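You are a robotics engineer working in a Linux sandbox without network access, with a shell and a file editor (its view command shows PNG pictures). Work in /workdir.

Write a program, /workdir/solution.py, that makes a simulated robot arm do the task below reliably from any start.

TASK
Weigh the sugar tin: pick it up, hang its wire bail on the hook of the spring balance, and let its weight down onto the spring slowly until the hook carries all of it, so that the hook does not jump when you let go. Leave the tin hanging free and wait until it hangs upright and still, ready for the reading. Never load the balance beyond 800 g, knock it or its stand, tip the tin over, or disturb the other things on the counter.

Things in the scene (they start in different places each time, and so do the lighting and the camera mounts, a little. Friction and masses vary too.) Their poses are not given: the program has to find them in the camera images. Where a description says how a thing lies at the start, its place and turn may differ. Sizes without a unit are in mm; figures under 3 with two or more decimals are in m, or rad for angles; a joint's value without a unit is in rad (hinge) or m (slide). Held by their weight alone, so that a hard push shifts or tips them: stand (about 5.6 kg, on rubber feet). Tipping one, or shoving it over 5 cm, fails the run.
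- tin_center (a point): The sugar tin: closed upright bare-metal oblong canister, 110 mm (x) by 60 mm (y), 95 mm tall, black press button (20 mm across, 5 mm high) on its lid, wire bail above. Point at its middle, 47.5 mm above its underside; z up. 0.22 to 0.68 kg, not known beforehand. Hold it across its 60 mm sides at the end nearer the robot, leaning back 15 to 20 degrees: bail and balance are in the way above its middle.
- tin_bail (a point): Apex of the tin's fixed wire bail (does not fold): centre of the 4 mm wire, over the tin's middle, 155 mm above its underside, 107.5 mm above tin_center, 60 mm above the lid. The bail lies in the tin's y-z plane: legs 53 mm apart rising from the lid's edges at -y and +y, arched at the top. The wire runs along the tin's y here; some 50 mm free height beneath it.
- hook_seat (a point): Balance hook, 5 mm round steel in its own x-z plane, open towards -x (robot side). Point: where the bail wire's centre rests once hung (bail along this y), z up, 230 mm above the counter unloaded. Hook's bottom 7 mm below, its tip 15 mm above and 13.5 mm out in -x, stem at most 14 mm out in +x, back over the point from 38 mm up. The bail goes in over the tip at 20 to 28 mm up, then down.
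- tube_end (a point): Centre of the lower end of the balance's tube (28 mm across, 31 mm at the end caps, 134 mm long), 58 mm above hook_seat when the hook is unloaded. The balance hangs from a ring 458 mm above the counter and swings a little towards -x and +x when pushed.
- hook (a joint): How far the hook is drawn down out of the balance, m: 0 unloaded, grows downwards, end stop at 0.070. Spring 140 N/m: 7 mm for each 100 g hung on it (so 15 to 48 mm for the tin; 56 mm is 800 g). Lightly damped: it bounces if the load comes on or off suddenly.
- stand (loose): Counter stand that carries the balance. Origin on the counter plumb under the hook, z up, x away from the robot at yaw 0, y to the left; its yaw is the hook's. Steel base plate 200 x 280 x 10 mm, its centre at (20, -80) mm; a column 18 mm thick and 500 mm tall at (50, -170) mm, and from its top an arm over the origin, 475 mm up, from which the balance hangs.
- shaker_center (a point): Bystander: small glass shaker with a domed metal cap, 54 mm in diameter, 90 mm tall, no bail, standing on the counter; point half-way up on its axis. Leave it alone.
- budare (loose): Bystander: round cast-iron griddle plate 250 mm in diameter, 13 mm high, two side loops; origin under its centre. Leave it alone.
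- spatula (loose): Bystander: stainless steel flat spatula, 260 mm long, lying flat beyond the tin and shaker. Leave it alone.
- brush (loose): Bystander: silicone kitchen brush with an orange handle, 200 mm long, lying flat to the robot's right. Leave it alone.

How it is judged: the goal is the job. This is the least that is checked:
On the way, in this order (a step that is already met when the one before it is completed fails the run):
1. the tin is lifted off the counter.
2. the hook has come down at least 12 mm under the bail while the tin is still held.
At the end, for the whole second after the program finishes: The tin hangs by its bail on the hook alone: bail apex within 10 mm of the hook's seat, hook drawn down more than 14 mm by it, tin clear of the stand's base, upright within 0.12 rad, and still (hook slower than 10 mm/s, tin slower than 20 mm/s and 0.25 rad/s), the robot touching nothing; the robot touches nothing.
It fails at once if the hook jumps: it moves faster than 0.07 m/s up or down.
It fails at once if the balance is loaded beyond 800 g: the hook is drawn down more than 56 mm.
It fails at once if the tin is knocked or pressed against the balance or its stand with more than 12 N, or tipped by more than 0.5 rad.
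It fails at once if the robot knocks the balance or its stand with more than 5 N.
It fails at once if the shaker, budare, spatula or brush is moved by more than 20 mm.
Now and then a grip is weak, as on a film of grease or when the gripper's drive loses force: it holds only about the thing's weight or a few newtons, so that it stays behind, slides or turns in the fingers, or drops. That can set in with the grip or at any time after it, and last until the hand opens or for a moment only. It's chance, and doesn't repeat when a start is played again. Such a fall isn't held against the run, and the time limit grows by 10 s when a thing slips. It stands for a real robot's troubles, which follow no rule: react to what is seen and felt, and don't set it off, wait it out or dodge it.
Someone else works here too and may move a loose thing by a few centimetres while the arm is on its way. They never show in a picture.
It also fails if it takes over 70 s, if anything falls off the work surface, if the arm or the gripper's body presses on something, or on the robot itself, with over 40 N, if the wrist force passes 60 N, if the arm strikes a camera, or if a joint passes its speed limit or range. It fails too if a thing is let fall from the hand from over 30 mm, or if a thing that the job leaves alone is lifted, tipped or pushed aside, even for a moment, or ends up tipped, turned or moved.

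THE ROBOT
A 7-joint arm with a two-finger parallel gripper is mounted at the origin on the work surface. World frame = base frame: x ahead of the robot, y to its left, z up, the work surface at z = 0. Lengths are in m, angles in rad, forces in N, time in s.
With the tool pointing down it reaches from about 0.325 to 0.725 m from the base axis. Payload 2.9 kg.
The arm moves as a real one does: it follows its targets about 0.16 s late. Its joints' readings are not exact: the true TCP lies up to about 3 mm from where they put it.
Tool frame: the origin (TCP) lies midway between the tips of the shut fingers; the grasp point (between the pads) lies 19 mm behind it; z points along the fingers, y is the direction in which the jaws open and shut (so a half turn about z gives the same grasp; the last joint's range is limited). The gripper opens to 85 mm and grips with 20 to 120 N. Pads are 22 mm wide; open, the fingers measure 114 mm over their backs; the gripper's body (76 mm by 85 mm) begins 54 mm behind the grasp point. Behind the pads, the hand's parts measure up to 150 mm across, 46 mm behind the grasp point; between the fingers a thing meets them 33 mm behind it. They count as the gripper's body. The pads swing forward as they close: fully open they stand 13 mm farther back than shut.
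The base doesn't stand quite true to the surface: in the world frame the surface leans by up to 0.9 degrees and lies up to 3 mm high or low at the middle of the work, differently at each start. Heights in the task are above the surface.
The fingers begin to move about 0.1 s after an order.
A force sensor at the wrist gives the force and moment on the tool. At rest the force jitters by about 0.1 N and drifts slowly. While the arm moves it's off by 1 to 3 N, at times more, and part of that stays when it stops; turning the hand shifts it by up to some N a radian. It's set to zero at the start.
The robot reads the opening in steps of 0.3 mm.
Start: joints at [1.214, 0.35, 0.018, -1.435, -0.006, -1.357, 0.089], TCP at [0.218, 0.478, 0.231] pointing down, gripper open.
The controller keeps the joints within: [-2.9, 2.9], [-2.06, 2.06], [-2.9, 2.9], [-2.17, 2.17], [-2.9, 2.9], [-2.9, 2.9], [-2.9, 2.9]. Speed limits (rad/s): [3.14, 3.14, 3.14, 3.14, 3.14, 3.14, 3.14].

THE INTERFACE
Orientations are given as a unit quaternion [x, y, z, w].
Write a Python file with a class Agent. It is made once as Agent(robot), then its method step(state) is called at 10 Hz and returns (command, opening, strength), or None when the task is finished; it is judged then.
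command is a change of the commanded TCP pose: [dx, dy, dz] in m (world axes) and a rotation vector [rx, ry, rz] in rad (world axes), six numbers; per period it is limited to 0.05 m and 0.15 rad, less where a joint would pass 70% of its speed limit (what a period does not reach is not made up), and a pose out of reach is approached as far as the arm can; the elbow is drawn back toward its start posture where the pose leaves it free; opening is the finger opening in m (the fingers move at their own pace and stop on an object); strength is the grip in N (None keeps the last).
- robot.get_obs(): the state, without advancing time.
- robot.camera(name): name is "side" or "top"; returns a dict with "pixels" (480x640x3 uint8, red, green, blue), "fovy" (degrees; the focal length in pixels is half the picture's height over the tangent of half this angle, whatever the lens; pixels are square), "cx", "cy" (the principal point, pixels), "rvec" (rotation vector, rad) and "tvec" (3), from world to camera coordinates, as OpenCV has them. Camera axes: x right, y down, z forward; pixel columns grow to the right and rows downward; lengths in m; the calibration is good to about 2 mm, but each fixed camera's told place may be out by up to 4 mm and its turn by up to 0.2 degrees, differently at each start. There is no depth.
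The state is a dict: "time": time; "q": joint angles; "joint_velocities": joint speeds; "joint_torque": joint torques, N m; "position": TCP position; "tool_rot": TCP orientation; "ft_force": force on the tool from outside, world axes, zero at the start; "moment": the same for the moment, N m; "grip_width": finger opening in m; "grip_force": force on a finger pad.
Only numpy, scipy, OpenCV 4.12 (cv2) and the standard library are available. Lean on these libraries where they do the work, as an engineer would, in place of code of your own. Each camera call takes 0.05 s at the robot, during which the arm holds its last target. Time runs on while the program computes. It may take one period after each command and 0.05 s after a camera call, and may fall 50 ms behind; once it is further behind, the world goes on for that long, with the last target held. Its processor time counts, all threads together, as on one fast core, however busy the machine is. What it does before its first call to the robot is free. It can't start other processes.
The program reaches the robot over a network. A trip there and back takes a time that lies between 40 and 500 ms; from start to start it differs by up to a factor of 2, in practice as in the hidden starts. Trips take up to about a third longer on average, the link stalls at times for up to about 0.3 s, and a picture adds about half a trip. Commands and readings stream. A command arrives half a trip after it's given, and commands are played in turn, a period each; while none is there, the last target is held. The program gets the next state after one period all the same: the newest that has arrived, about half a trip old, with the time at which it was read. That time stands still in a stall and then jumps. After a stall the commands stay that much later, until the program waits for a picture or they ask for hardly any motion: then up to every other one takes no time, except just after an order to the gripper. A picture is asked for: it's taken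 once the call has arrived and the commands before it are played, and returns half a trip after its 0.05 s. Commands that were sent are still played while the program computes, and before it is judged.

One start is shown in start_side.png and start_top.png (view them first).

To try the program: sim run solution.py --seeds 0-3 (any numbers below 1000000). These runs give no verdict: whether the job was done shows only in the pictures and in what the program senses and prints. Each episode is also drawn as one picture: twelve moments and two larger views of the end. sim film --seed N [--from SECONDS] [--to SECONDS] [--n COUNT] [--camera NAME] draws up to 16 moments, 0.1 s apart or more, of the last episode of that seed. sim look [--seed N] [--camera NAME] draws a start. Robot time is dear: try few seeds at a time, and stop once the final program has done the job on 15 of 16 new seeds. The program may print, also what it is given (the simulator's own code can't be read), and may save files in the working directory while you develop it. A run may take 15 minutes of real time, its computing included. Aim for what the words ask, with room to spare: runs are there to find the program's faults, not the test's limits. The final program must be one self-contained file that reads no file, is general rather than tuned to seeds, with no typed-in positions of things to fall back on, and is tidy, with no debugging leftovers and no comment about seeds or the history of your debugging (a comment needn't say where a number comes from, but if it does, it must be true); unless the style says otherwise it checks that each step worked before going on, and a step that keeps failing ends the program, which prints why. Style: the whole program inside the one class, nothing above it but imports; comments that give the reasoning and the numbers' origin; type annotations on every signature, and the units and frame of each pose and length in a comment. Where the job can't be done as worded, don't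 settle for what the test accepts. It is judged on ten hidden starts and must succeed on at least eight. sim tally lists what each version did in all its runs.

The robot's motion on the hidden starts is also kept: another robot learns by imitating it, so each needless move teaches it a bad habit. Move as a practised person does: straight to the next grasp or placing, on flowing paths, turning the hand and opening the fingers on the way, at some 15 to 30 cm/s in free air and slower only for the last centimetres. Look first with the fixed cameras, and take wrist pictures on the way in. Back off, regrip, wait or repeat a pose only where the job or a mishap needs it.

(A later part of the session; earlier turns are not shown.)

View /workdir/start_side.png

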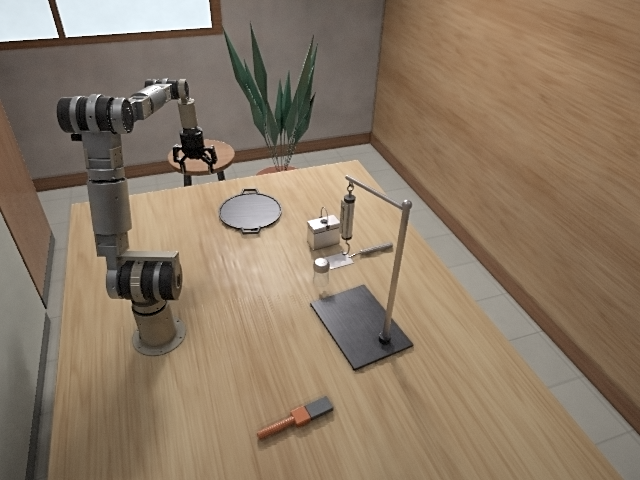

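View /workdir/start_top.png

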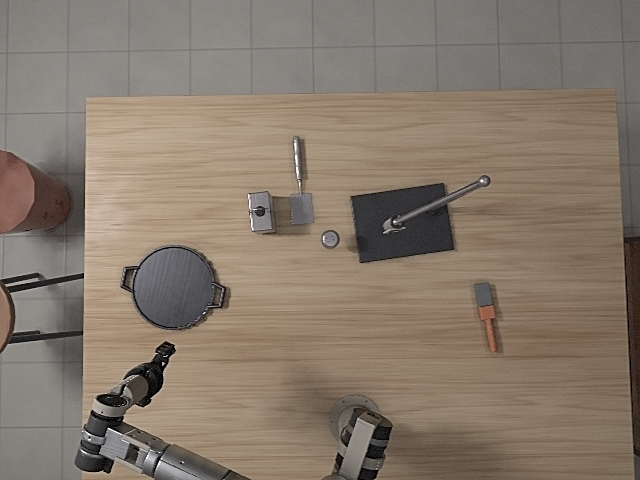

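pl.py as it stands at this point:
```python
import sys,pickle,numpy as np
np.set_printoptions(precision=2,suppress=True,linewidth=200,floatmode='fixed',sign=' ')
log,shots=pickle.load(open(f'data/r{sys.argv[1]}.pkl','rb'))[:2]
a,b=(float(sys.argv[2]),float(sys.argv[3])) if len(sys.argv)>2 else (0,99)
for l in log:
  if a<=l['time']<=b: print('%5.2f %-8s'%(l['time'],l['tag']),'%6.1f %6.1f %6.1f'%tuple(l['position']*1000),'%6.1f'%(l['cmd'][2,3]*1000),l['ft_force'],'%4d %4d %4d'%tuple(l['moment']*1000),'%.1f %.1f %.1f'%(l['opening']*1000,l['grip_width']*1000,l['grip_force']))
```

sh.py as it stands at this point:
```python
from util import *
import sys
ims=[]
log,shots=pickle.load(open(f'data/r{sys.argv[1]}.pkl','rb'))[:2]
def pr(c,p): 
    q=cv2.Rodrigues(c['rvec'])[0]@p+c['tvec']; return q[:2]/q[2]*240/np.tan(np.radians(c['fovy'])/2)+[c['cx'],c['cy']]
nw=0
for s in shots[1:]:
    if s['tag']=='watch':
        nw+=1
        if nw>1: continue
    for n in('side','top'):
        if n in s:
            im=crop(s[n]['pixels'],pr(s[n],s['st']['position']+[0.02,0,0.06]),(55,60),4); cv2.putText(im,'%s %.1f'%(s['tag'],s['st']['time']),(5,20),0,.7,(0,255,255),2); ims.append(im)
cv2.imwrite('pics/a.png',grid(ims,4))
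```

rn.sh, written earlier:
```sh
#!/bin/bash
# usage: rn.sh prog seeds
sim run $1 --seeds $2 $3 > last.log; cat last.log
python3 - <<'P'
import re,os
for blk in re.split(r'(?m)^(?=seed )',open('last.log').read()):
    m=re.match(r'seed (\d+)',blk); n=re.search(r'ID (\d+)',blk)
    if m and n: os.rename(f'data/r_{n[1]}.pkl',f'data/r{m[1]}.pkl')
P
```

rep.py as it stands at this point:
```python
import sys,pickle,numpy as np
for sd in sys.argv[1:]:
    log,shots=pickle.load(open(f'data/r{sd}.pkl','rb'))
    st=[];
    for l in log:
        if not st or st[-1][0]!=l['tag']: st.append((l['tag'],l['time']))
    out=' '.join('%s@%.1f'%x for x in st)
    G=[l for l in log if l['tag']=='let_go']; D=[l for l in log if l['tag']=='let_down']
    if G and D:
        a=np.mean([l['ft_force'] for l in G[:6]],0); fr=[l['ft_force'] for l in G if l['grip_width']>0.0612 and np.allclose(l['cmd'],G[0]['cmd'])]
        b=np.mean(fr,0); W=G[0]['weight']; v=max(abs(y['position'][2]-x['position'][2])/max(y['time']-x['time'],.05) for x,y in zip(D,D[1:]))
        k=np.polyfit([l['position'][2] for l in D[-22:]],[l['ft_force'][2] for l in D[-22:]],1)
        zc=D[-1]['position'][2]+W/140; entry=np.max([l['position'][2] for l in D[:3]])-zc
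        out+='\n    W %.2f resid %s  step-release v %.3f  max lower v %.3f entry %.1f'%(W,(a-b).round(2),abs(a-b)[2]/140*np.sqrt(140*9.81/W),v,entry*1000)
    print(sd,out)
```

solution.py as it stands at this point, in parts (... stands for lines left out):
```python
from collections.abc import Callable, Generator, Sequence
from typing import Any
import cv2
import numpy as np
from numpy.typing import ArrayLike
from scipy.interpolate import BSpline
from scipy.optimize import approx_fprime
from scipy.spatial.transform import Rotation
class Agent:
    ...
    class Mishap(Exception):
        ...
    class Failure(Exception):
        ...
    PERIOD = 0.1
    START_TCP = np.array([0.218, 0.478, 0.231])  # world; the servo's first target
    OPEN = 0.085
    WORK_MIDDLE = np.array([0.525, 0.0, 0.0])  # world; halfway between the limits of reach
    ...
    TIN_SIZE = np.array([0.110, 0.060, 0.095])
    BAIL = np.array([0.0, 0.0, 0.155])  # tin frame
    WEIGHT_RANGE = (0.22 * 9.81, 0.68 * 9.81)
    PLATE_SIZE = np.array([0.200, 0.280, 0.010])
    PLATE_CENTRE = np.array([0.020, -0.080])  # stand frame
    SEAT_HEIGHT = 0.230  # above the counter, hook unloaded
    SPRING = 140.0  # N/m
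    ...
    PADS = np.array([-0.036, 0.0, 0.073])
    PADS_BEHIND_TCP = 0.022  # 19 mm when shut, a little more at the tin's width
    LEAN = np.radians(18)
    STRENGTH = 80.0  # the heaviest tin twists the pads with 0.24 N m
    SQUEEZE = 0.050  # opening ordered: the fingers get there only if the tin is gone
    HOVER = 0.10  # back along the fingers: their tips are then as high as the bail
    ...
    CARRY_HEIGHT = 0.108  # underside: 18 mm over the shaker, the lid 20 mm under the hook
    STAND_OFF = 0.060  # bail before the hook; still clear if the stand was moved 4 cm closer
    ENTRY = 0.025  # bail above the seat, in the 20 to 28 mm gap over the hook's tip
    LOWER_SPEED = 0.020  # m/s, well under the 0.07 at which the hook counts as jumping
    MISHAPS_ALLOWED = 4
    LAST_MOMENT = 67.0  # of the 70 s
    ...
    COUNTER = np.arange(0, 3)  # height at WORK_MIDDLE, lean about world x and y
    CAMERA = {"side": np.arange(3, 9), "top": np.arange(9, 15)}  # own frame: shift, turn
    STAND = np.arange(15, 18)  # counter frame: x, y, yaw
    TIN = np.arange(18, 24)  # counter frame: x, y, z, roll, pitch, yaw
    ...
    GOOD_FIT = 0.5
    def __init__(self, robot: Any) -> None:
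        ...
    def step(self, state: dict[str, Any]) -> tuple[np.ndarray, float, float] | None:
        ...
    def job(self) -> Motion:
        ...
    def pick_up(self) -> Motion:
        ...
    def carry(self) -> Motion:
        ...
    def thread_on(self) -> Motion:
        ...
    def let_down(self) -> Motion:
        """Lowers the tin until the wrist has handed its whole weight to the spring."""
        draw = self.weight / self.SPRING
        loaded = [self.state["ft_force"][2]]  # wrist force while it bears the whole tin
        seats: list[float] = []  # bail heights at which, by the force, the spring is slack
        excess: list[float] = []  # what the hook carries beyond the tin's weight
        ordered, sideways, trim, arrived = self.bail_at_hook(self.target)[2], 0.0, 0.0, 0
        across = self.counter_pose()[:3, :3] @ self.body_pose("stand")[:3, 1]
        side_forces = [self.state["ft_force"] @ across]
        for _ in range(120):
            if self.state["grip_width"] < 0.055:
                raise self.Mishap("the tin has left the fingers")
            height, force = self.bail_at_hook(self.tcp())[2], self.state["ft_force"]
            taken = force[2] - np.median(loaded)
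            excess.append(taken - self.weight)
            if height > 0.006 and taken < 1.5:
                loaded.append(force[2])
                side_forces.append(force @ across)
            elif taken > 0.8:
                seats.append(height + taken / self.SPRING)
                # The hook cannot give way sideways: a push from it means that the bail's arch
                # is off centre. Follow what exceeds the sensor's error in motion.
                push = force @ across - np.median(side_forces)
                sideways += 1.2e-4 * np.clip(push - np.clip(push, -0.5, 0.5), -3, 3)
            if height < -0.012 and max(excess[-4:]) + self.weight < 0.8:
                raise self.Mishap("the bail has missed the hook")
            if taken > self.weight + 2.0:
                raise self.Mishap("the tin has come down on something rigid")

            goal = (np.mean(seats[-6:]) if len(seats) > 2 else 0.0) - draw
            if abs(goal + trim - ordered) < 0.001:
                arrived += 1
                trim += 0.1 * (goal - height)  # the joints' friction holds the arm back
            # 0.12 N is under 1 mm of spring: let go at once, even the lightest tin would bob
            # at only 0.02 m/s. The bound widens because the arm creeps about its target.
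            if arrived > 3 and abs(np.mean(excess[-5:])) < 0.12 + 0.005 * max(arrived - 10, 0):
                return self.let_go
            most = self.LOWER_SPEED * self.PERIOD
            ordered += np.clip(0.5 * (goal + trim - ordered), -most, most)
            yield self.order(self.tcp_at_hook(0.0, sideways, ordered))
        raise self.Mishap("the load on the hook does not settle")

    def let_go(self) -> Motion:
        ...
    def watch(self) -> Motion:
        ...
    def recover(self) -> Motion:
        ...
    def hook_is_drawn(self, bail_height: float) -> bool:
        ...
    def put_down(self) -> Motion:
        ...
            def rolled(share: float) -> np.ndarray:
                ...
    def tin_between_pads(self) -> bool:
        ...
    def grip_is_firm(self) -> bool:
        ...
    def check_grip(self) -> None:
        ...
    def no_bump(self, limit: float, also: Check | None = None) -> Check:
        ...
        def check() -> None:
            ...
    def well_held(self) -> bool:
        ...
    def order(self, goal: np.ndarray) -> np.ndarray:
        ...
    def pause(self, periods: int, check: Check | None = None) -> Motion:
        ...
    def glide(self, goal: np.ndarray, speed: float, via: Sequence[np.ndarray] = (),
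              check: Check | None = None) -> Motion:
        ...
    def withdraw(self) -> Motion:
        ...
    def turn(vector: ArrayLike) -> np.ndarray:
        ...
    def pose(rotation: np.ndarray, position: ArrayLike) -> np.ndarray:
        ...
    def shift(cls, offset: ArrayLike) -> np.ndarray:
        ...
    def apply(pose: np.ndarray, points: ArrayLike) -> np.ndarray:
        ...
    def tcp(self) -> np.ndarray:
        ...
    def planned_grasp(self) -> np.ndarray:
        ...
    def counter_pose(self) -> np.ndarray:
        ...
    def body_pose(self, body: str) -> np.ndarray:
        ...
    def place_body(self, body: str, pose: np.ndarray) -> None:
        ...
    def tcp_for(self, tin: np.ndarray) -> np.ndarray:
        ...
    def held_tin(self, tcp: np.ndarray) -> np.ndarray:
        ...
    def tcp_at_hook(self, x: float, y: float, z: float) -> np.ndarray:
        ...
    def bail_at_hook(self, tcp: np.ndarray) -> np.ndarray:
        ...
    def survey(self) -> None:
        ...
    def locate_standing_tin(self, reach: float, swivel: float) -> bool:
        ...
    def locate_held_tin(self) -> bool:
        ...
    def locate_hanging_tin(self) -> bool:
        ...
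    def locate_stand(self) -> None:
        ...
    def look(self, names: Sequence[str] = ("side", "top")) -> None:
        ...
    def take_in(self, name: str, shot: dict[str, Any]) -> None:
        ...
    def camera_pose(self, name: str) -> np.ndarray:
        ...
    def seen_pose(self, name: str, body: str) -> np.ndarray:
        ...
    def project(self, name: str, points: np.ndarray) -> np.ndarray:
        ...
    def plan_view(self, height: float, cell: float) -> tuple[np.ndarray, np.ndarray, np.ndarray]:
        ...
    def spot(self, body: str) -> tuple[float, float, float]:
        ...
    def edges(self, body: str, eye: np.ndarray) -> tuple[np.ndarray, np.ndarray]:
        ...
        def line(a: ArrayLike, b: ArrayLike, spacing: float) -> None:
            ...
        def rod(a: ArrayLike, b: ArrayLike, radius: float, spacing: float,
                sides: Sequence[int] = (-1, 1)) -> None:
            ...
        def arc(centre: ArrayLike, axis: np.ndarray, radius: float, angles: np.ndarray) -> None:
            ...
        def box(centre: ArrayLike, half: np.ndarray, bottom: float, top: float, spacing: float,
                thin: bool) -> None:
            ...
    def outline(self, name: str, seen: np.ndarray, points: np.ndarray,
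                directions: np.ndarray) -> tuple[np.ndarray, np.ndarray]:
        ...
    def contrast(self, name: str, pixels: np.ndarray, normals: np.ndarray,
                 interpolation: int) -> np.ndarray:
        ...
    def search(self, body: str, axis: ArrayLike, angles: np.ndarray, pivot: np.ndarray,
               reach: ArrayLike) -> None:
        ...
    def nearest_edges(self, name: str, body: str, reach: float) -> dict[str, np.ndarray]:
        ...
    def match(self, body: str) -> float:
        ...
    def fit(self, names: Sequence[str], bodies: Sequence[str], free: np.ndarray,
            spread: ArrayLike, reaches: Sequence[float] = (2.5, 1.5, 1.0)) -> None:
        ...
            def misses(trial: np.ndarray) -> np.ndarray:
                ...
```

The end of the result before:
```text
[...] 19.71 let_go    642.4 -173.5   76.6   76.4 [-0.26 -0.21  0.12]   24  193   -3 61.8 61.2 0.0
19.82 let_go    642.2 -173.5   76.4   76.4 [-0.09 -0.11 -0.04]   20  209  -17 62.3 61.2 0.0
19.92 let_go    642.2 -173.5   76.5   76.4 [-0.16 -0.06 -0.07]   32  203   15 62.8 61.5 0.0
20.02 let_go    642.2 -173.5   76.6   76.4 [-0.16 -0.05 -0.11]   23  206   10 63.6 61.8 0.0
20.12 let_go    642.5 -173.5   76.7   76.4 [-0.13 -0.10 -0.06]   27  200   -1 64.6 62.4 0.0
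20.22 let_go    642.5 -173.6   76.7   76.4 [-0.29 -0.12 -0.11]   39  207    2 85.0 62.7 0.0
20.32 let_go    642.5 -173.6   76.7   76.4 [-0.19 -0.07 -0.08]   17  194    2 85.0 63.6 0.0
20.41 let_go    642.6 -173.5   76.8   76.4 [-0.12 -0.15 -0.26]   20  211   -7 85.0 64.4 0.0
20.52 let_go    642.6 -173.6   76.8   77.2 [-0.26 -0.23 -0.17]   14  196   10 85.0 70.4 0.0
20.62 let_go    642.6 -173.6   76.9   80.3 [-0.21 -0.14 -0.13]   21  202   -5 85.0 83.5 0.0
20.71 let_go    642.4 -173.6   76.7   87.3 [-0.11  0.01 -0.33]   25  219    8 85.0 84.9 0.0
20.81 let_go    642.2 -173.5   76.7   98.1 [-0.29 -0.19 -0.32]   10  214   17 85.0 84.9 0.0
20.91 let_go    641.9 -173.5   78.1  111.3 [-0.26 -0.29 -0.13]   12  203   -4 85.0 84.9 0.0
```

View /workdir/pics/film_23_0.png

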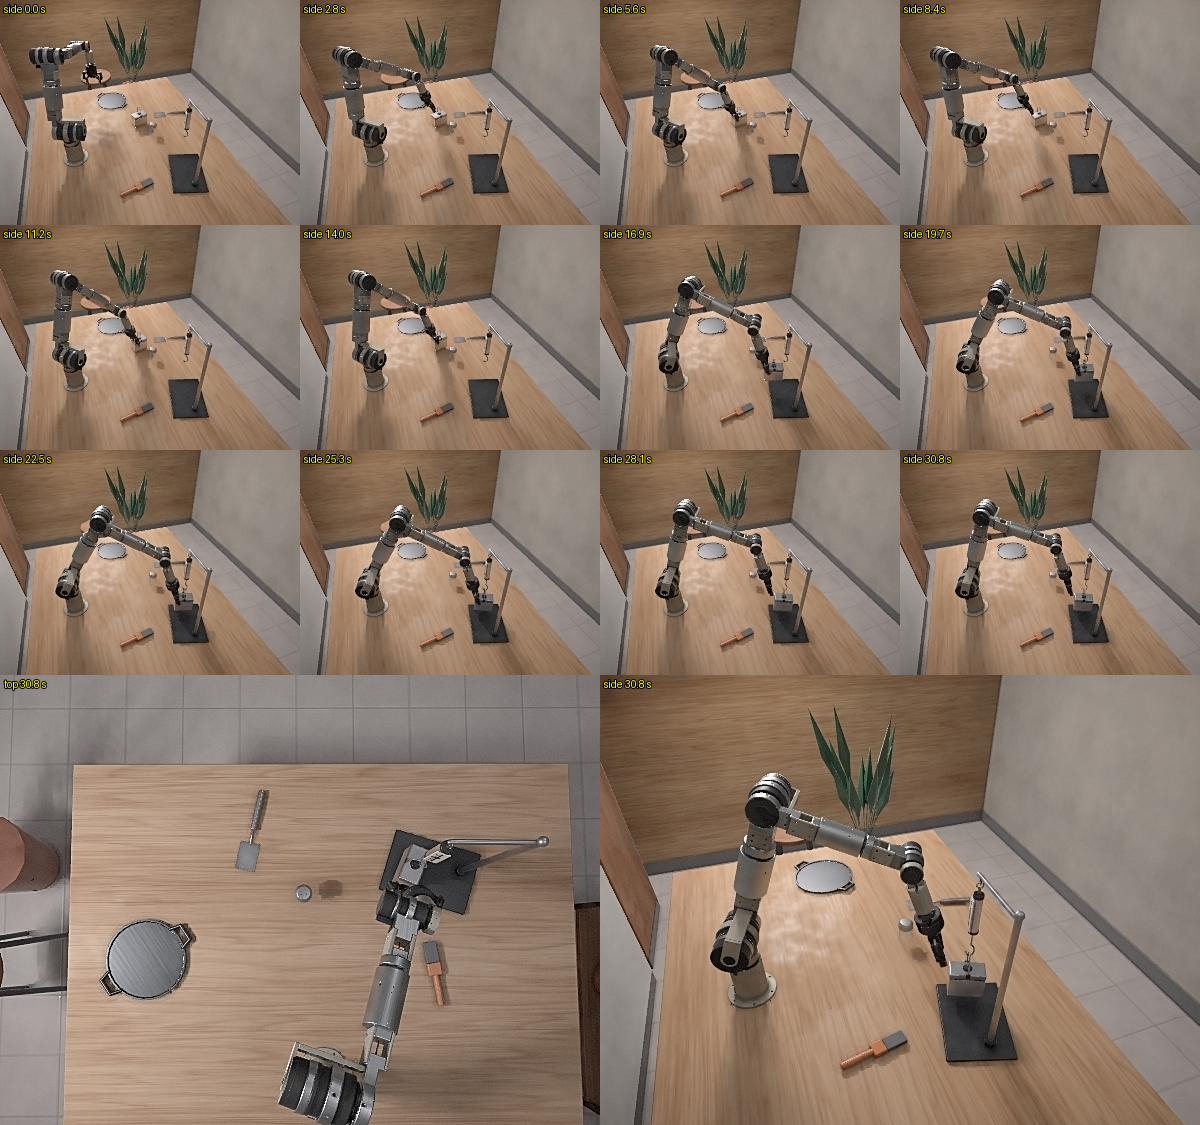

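```bash
cd /workdir; python3 - <<'E'
t=open('solution.py').read()
t=t.replace("ordered, sideways, trim, arrived = self.bail_at_hook(self.target)[2], 0.0, 0.0, 0","ordered, sideways, arrived = self.bail_at_hook(self.target)[2], 0.0, 0")
t=t.replace("""            if abs(goal + trim - ordered) < 0.001:
                arrived += 1
                trim += 0.1 * (goal - height)  # the joints' friction holds the arm back
""","""            arrived += abs(goal - ordered) < 0.001
""").replace("goal + trim - ordered","goal - ordered")
open('solution.py','w').write(t)
E
cat solution.py dev_tail.py > dev.py; ./rn.sh dev.py 4-11 | grep -v -e drawn -e ID; python3 rep.py 4 5 6 7 8 9 10 11
cat > wt.py <<'E'
import sys,pickle,numpy as np
from scipy.spatial.transform import Rotation as R
for sd in sys.argv[1:]:
    log,shots=pickle.load(open(f'data/r{sd}.pkl','rb'))
    def fm(L): return np.mean([[l['ft_force'][2],-R.from_quat(l['tool_rot']).inv().apply(l['moment'])[1]] for l in L],0)
    T=[l['tag'] for l in log]
    if 'let_go' not in T: continue
    ic=max(i for i in range(1,len(T)) if T[i]=='carry' and T[i-1]=='pick_up')
    j=max(i for i in range(ic) if log[i]['grip_width']>0.074); 
    e=fm(log[j-3:j+1]); w=fm(log[ic-5:ic+1]); i=T.index('let_down'); ld=fm(log[i+4:i+13])
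    G=[l for l in log if l['tag']=='let_go']; fr=fm([l for l in G if l['grip_width']>0.0612 and np.allclose(l['cmd'],G[0]['cmd'])]); at=fm(G[6:12])
    print(sd,'F empty %.2f free %.2f | W lift %.2f hook %.2f | M empty %.0f free %.0f | dM lift %.0f hook %.0f | lever %.1f %.1f | resid F %.2f M %.2f'%(e[0],fr[0],e[0]-w[0],fr[0]-ld[0],e[1]*1e3,fr[1]*1e3,(w[1]-e[1])*1e3,(ld[1]-fr[1])*1e3,(w[1]-e[1])*1e3/(e[0]-w[0]),(ld[1]-fr[1])*1e3/(fr[0]-ld[0]),at[0]-fr[0],(fr[1]-at[1])/.084), 'padx %.1f'%(shots[-1]['grasp'][0,3]*1e3))
E
python3 wt.py 0 1 2 3 4 5 6 7 8 9 10 11
```

```text
seed 4: ran (22.64 s, 0.32 s of it while the program computed)
  peaks (forces smoothed over 0.04 s; joint_speed as a share of its limit): {'wrist_N': 7.68, 'joint_speed': 0.39}
  printed:
    The tin hangs still, 0.01 rad from upright, and draws the hook down 32 mm: about 451 g.
    t0.87 s0.88 t0.87 t0.85 s0.88 s0.85 t0.75 t0.73
seed 5: ran (34.63 s, 0.57 s of it while the program computed)
  peaks (forces smoothed over 0.04 s; joint_speed as a share of its limit): {'wrist_N': 11.03, 'joint_speed': 0.49}
  printed:
    6.4 s: the grip has gone weak.
    The tin hangs still, 0.03 rad from upright, and draws the hook down 43 mm: about 612 g.
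    t0.87 s0.86 t0.86 t0.86 t0.87 t0.87 t0.90 s0.86 s0.84 t0.89 t0.79
seed 6: ran (22.64 s, 0.34 s of it while the program computed)
  peaks (forces smoothed over 0.04 s; joint_speed as a share of its limit): {'wrist_N': 11.26, 'joint_speed': 0.25}
  printed:
    The tin hangs still, 0.01 rad from upright, and draws the hook down 32 mm: about 461 g.
    t0.73 s0.88 t0.74 t0.76 s0.85 s0.82 t0.80 t0.82
seed 7: ran (23.36 s, 0.32 s of it while the program computed)
  peaks (forces smoothed over 0.04 s; joint_speed as a share of its limit): {'wrist_N': 11.55, 'joint_speed': 0.21}
  printed:
    The tin hangs still, 0.02 rad from upright, and draws the hook down 32 mm: about 454 g.
    t0.81 s0.84 t0.81 t0.80 s0.85 s0.82 t0.83 t0.77
seed 8: ran (21.89 s, 0.3 s of it while the program computed)
  peaks (forces smoothed over 0.04 s; joint_speed as a share of its limit): {'wrist_N': 6.51, 'joint_speed': 0.45}; upsets: ['tin was moved 16 mm at 3.1 s']
  printed:
    The tin hangs still, 0.01 rad from upright, and draws the hook down 20 mm: about 290 g.
    t0.77 s0.81 t0.75 t0.78 s0.81 s0.82 t0.80 t0.80
seed 9: ran (23.42 s, 0.38 s of it while the program computed)
  peaks (forces smoothed over 0.04 s; joint_speed as a share of its limit): {'wrist_N': 15.51, 'joint_speed': 0.2}; upsets: ['tin was moved 22 mm at 2.5 s']
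  printed:
    The tin hangs still, 0.01 rad from upright, and draws the hook down 45 mm: about 638 g.
    t0.79 s0.84 t0.78 t0.76 s0.84 s0.82 t0.85 t0.80
seed 10: ran (41.45 s, 0.54 s of it while the program computed)
  peaks (forces smoothed over 0.04 s; joint_speed as a share of its limit): {'wrist_N': 7.82, 'joint_speed': 0.63}
  printed:
    15.1 s: the bail has missed the hook.
    21.4 s: the bail has missed the hook.
    27.6 s: the bail has missed the hook.
    34.0 s: the bail has missed the hook.
    Giving up: the bail has missed the hook, and that makes 5 mishaps.
    t0.70 s0.86 t0.71 t0.77 s0.87 s0.86 t0.78 t0.72 s0.85 t0.86 t0.74 s0.86 t0.82 t0.72 s0.86 t0.86 t0.72 s0.85 t0.84
seed 11: ran (23.16 s, 0.28 s of it while the program computed)
  peaks (forces smoothed over 0.04 s; joint_speed as a share of its limit): {'wrist_N': 8.85, 'joint_speed': 0.36}
  printed:
    The tin hangs still, 0.02 rad from upright, and draws the hook down 34 mm: about 491 g.
    t0.82 s0.86 t0.80 t0.86 s0.86 s0.85 t0.78 t0.73
8 run
4 pick_up@0.0 carry@7.2 thread_on@10.4 let_down@12.1 let_go@15.7 watch@19.4
    W 4.09 resid [ 0.04  0.19 -0.18]  step-release v 0.024  max lower v 0.029 entry 25.4
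5 pick_up@0.0 recover@6.4 pick_up@9.5 carry@14.4 thread_on@16.3 let_down@18.1 let_go@22.6 watch@27.8
    W 6.28 resid [-0.23 -1.19  0.29]  step-release v 0.031  max lower v 0.032 entry 27.2
6 pick_up@0.0 carry@7.6 thread_on@9.7 let_down@11.4 let_go@15.0 watch@19.3
    W 4.55 resid [0.02 0.04 0.28]  step-release v 0.035  max lower v 0.031 entry 24.8
7 pick_up@0.0 carry@6.9 thread_on@9.8 let_down@11.4 let_go@15.4 watch@19.8
    W 4.18 resid [-0.15 -0.74 -0.04]  step-release v 0.006  max lower v 0.026 entry 26.1
8 pick_up@0.0 carry@7.7 thread_on@9.6 let_down@11.3 let_go@14.5 watch@18.6
    W 3.30 resid [0.   0.46 0.24]  step-release v 0.035  max lower v 0.031 entry 22.0
9 pick_up@0.0 carry@7.2 thread_on@9.1 let_down@10.8 let_go@15.0 watch@20.0
    W 6.64 resid [-0.    0.28  0.38]  step-release v 0.039  max lower v 0.031 entry 25.8
10 pick_up@0.0 carry@6.6 thread_on@10.4 let_down@12.2 recover@15.1 carry@15.3 thread_on@16.9 let_down@18.6 recover@21.4 carry@21.6 thread_on@23.1 let_down@24.7 recover@27.6 carry@27.8 thread_on@29.3 let_down@31.1 recover@34.0 carry@34.1 thread_on@35.6 let_down@37.3
11 pick_up@0.0 carry@7.7 thread_on@10.0 let_down@11.8 let_go@15.6 watch@19.9
    W 4.92 resid [0.1  0.57 0.54]  step-release v 0.065  max lower v 0.032 entry 22.6
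0 F empty -0.18 free 0.02 | W lift 3.56 hook 3.65 | M empty 198 free 204 | dM lift 334 hook 335 | lever 94.0 92.0 | resid F -0.12 M -0.21 padx -27.0
1 F empty -0.10 free 0.07 | W lift 5.45 hook 5.20 | M empty 198 free 188 | dM lift 505 hook 478 | lever 92.7 91.9 | resid F 0.16 M 0.41 padx -32.3
2 F empty 0.25 free -0.11 | W lift 6.60 hook 6.00 | M empty 209 free 206 | dM lift 534 hook 542 | lever 81.0 90.4 | resid F 0.65 M 0.49 padx -29.2
3 F empty 0.34 free 0.66 | W lift 4.69 hook 5.02 | M empty 222 free 243 | dM lift 421 hook 439 | lever 89.7 87.5 | resid F -0.13 M -0.12 padx -26.2
4 F empty -0.18 free 0.08 | W lift 4.15 hook 4.37 | M empty 182 free 191 | dM lift 412 hook 395 | lever 99.2 90.6 | resid F -0.18 M -0.07 padx -28.3
5 F empty 0.06 free -0.15 | W lift 6.22 hook 5.86 | M empty 186 free 225 | dM lift 517 hook 538 | lever 83.2 91.8 | resid F 0.28 M 0.40 padx -23.4
6 F empty 0.00 free 0.17 | W lift 4.53 hook 4.37 | M empty 192 free 188 | dM lift 406 hook 434 | lever 89.8 99.4 | resid F 0.26 M -0.09 padx -28.7
7 F empty -0.09 free -0.12 | W lift 4.18 hook 4.35 | M empty 206 free 221 | dM lift 412 hook 405 | lever 98.6 93.1 | resid F 0.16 M -0.07 padx -27.5
8 F empty -0.01 free -0.23 | W lift 3.30 hook 2.76 | M empty 195 free 193 | dM lift 275 hook 267 | lever 83.3 96.6 | resid F 0.25 M 0.12 padx -28.7
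9 F empty -0.00 free -0.06 | W lift 6.65 hook 6.26 | M empty 185 free 185 | dM lift 544 hook 557 | lever 81.9 88.9 | resid F 0.43 M 0.40 padx -27.2
11 F empty -0.04 free -0.08 | W lift 4.93 hook 4.58 | M empty 202 free 212 | dM lift 444 hook 437 | lever 90.1 95.5 | resid F 0.38 M 0.16 padx -26.9
```

```bash
cd /workdir; python3 pl.py 10 9.5 17; python3 - <<'E'
import pickle
l,s=pickle.load(open('data/r10.pkl','rb')); pickle.dump((l,s[:7]),open('data/r999.pkl','wb')); print(l[120]['weight'])
for x in s[:6]: print(x['tag'],x['grasp'][:3,3],x.get('fit_tin')[15:])
E
python3 sh.py 999
```

View /workdir/pics/a.png

```text
 9.52 carry     444.8 -103.7  170.8  150.9 [-0.47 -0.13 -3.36]   86  515  -21 50.0 59.1 88.4
 9.62 carry     459.7 -126.3  170.1  150.1 [-0.45  0.72 -3.46]   97  517  -14 50.0 59.1 88.3
 9.72 carry     472.5 -145.2  169.5  149.3 [ 0.55 -0.02 -3.28]  108  530    2 50.0 59.1 88.3
 9.82 carry     488.0 -167.2  168.9  148.7 [-0.61 -0.01 -3.39]  136  501   -7 50.0 59.1 88.3
 9.92 carry     501.0 -185.4  168.3  148.3 [ 0.56 -0.44 -3.74]  136  490   10 50.0 59.1 88.3
10.03 carry     515.1 -205.5  167.5  148.1 [ 0.47  0.25 -4.71]  161  453  -17 50.0 59.1 88.3
10.12 carry     525.1 -221.8  166.8  148.1 [ 0.68 -0.03 -3.55]  142  434   -8 50.0 59.1 88.4
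10.22 carry     530.6 -233.4  166.2  148.1 [-0.52 -1.77 -3.74]   22  537  -63 50.0 59.1 88.3
10.32 carry     535.7 -237.5  165.3  148.1 [ 0.45 -0.51 -3.49]  160  454   -3 50.0 59.1 88.4
10.43 thread_on  538.1 -238.5  163.7  148.4 [ 0.53 -0.25 -3.55]  190  476    0 50.0 59.1 88.5
10.82 thread_on  541.2 -237.0  160.8  149.7 [ 0.13 -0.52 -3.47]  188  514    4 50.0 59.1 88.5
10.92 thread_on  542.2 -236.5  162.0  151.4 [ 0.12 -0.09 -3.51]  202  491   -3 50.0 59.1 88.5
11.03 thread_on  543.4 -235.7  163.6  152.3 [-0.18  0.08 -3.86]  196  485    4 50.0 59.1 88.5
11.12 thread_on  544.6 -234.6  164.1  152.4 [ 0.84  1.04 -3.16]  316  433   49 50.0 59.1 88.5
11.22 thread_on  544.0 -236.5  162.8  152.3 [-0.78  0.02 -5.16]  210  622  -20 50.0 59.1 88.5
11.32 thread_on  548.6 -239.9  166.5  152.2 [ 0.09 -0.32 -3.63]  184  496   -9 50.0 59.1 88.5
11.43 thread_on  554.5 -242.8  168.9  152.2 [ 0.30 -0.12 -3.18]  183  465    4 50.0 59.1 88.5
11.52 thread_on  559.4 -245.3  168.1  152.1 [ 0.19 -0.19 -3.80]  202  506    1 50.0 59.1 88.5
11.62 thread_on  565.5 -248.3  167.2  152.0 [ 0.36 -0.26 -3.37]  197  488    5 50.0 59.1 88.5
11.72 thread_on  571.3 -251.0  166.5  151.9 [ 0.10 -0.23 -3.56]  191  483   -2 50.0 59.1 88.5
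11.82 thread_on  576.6 -253.5  166.1  151.8 [ 0.44  0.20 -3.99]  199  465    0 50.0 59.1 88.5
11.93 thread_on  582.7 -256.2  165.8  151.8 [ 0.39 -0.22 -4.03]  188  459  -28 50.0 59.1 88.5
12.02 thread_on  587.4 -258.4  165.6  151.8 [ 0.63  0.08 -3.86]  185  449   -8 50.0 59.1 88.5
12.12 thread_on  591.9 -260.4  165.5  151.8 [ 0.78 -0.26 -3.63]  183  443    3 50.0 59.1 88.5
12.22 let_down  594.5 -261.6  165.4  149.8 [ 0.74 -0.68 -3.53]  190  453    1 50.0 59.1 88.5
12.32 let_down  595.9 -262.2  165.4  147.8 [ 0.34 -0.58 -3.76]  208  443    6 50.0 59.1 88.5
12.42 let_down  596.5 -262.4  164.4  145.8 [ 0.45 -0.51 -3.58]  197  491   23 50.0 59.1 88.5
12.52 let_down  597.3 -262.4  163.4  143.8 [-0.32 -0.13 -3.86]  234  539    3 50.0 59.1 88.5
12.62 let_down  598.8 -263.0  162.1  141.8 [ 0.74 -0.36 -3.14]  175  392    8 50.0 59.1 88.5
12.72 let_down  597.7 -262.7  158.0  139.8 [ 0.51 -0.17 -3.68]  187  449   -7 50.0 59.1 88.5
12.82 let_down  597.1 -262.6  155.2  137.8 [ 0.41  0.00 -3.74]  200  501   -6 50.0 59.1 88.5
12.93 let_down  596.9 -262.7  153.9  135.8 [ 0.56 -0.34 -3.28]  182  465   -6 50.0 59.1 88.5
12.96 let_down  596.9 -262.7  153.6  133.8 [ 0.62 -0.15 -3.23]  197  456   -5 50.0 59.1 88.5
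13.12 let_down  596.8 -262.6  151.1  131.8 [ 0.36  0.10 -3.57]  172  472   -7 50.0 59.1 88.5
13.22 let_down  596.8 -262.6  149.8  129.8 [ 0.34 -0.01 -3.34]  180  471    1 50.0 59.1 88.5
13.32 let_down  596.8 -262.6  148.3  127.8 [ 0.42 -0.18 -3.71]  206  447   10 50.0 59.1 88.5
13.43 let_down  596.7 -262.6  146.4  125.8 [ 0.31 -0.17 -3.69]  189  455   -8 50.0 59.1 88.5
13.52 let_down  596.7 -262.6  144.7  123.8 [ 0.51 -0.02 -3.31]  195  459   -9 50.0 59.1 88.5
13.62 let_down  596.6 -262.6  142.6  121.8 [ 0.20 -0.04 -3.45]  197  455    0 50.0 59.1 88.5
13.72 let_down  596.7 -262.5  140.6  119.8 [ 0.27 -0.09 -3.47]  183  473   -9 50.0 59.1 88.5
13.82 let_down  596.7 -262.5  138.7  117.8 [ 0.36 -0.40 -3.66]  181  471   14 50.0 59.1 88.5
13.93 let_down  596.7 -262.5  137.0  115.8 [ 0.46 -0.09 -3.53]  191  467   10 50.0 59.1 88.5
14.03 let_down  596.7 -262.5  135.2  113.8 [ 0.39 -0.17 -3.87]  195  459    8 50.0 59.1 88.5
14.12 let_down  596.7 -262.5  133.6  111.8 [ 0.42 -0.19 -3.62]  195  475    6 50.0 59.1 88.5
14.22 let_down  596.7 -262.5  132.0  109.8 [ 0.54 -0.22 -3.74]  195  463   11 50.0 59.1 88.5
14.32 let_down  596.8 -262.5  130.4  107.8 [ 0.20  0.32 -3.69]  188  464  -12 50.0 59.1 88.5
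14.43 let_down  596.8 -262.5  128.9  105.8 [ 0.01  0.00 -3.87]  187  459    0 50.0 59.1 88.5
14.53 let_down  596.9 -262.6  127.3  103.8 [ 0.05 -0.19 -3.25]  183  463   15 50.0 59.1 88.5
14.62 let_down  596.7 -262.5  124.5  101.8 [ 0.46  0.24 -4.23]  194  463    6 50.0 59.1 88.5
14.72 let_down  596.6 -262.5  121.7  100.9 [ 0.27  0.05 -3.63]  191  470   -3 50.0 59.1 88.5
14.82 let_down  596.5 -262.4  119.2  100.4 [ 0.31  0.24 -4.26]  197  454  -16 50.0 59.1 88.5
14.92 let_down  596.4 -262.4  117.1  100.1 [ 0.22 -0.02 -4.18]  206  444   -2 50.0 59.1 88.5
15.02 let_down  596.3 -262.4  115.6  100.0 [ 0.29 -0.12 -4.01]  197  444    1 50.0 59.1 88.5
15.12 recover   596.3 -262.4  114.7  100.0 [ 0.57 -0.20 -3.91]  204  449    4 50.0 59.1 88.5
15.22 recover   596.3 -262.3  113.9  100.0 [ 0.38  0.01 -3.84]  186  460    2 50.0 59.1 88.5
15.32 carry     596.2 -262.3  113.3  100.0 [ 0.33 -0.10 -3.94]  197  455    3 50.0 59.1 88.5
15.71 carry     596.0 -262.3  112.0  100.1 [ 0.25 -0.17 -3.68]  191  450   -1 50.0 59.1 88.5
15.82 carry     595.5 -262.0  111.2  100.4 [ 0.86 -0.60 -3.97]  171  401   -4 50.0 59.1 88.5
15.92 carry     593.1 -261.0  111.0  101.2 [ 0.73 -0.64 -3.90]  192  407   13 50.0 59.1 88.5
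16.02 carry     587.4 -259.4  112.1  103.1 [ 1.56 -0.82 -3.16]  161  387   13 50.0 59.1 88.5
16.11 carry     578.1 -256.3  113.0  110.0 [ 1.56 -1.23 -3.97]  156  387   -3 50.0 59.1 88.5
16.22 carry     562.2 -251.0  114.7  129.9 [ 1.96 -0.63 -3.39]  174  446    3 50.0 59.1 88.5
16.31 carry     546.8 -245.0  118.2  146.1 [-1.17  0.36 -4.92]  196  559    0 50.0 59.1 88.5
16.38 carry     539.7 -240.9  124.1  154.6 [-0.42  0.02 -4.74]  218  580   15 50.0 59.1 88.5
16.52 carry     532.4 -233.8  142.8  152.9 [-1.33  0.18 -3.52]  239  622    0 50.0 59.1 88.5
16.62 carry     532.3 -232.6  154.4  152.3 [-0.43  0.35 -2.88]  197  496   12 50.0 59.1 88.6
16.72 carry     535.1 -236.0  162.3  152.3 [ 0.50 -0.04 -3.35]  157  408    0 50.0 59.1 88.6
16.82 carry     537.8 -237.5  166.5  152.3 [ 0.79 -0.10 -3.25]  160  419   12 50.0 59.1 88.6
16.91 thread_on  539.4 -237.7  168.2  152.5 [ 0.38 -0.35 -3.03]  172  464    2 50.0 59.1 88.6
3.761374737225907
 [-0.02920163  0.          0.05207676] [ 0.59875698 -0.30263593 -0.42766164  0.44205083  0.36752704  0.
  0.          0.          0.59340417]
pick_up [-0.02920163  0.          0.05207676] [ 0.59875698 -0.30263593 -0.42766164  0.44238136  0.36784048  0.
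  0.          0.          0.59460043]
pick_up [-0.02920163  0.          0.05207676] [ 0.59875698 -0.30263593 -0.42766164  0.43871771  0.36621619  0.02071851
 -0.00371564  0.03678771  0.59082298]
carry [-0.02768014 -0.00067717  0.0484979 ] [ 0.59920345 -0.302537   -0.42992297  0.56278897 -0.24635731  0.10749766
  0.00174543 -0.00349981 -0.40302277]
recover [-0.02629632 -0.00019846  0.05302006] [ 0.59920345 -0.302537   -0.42992297  0.61966645 -0.27246394  0.06034961
 -0.00356238  0.01156458 -0.4063307 ]
carry [-2.78877257e-02  8.56208305e-06  5.26807792e-02] [ 0.5992716  -0.30255757 -0.43036355  0.56364383 -0.24534494  0.11325748
  0.0015195   0.01981212 -0.40617933]
```

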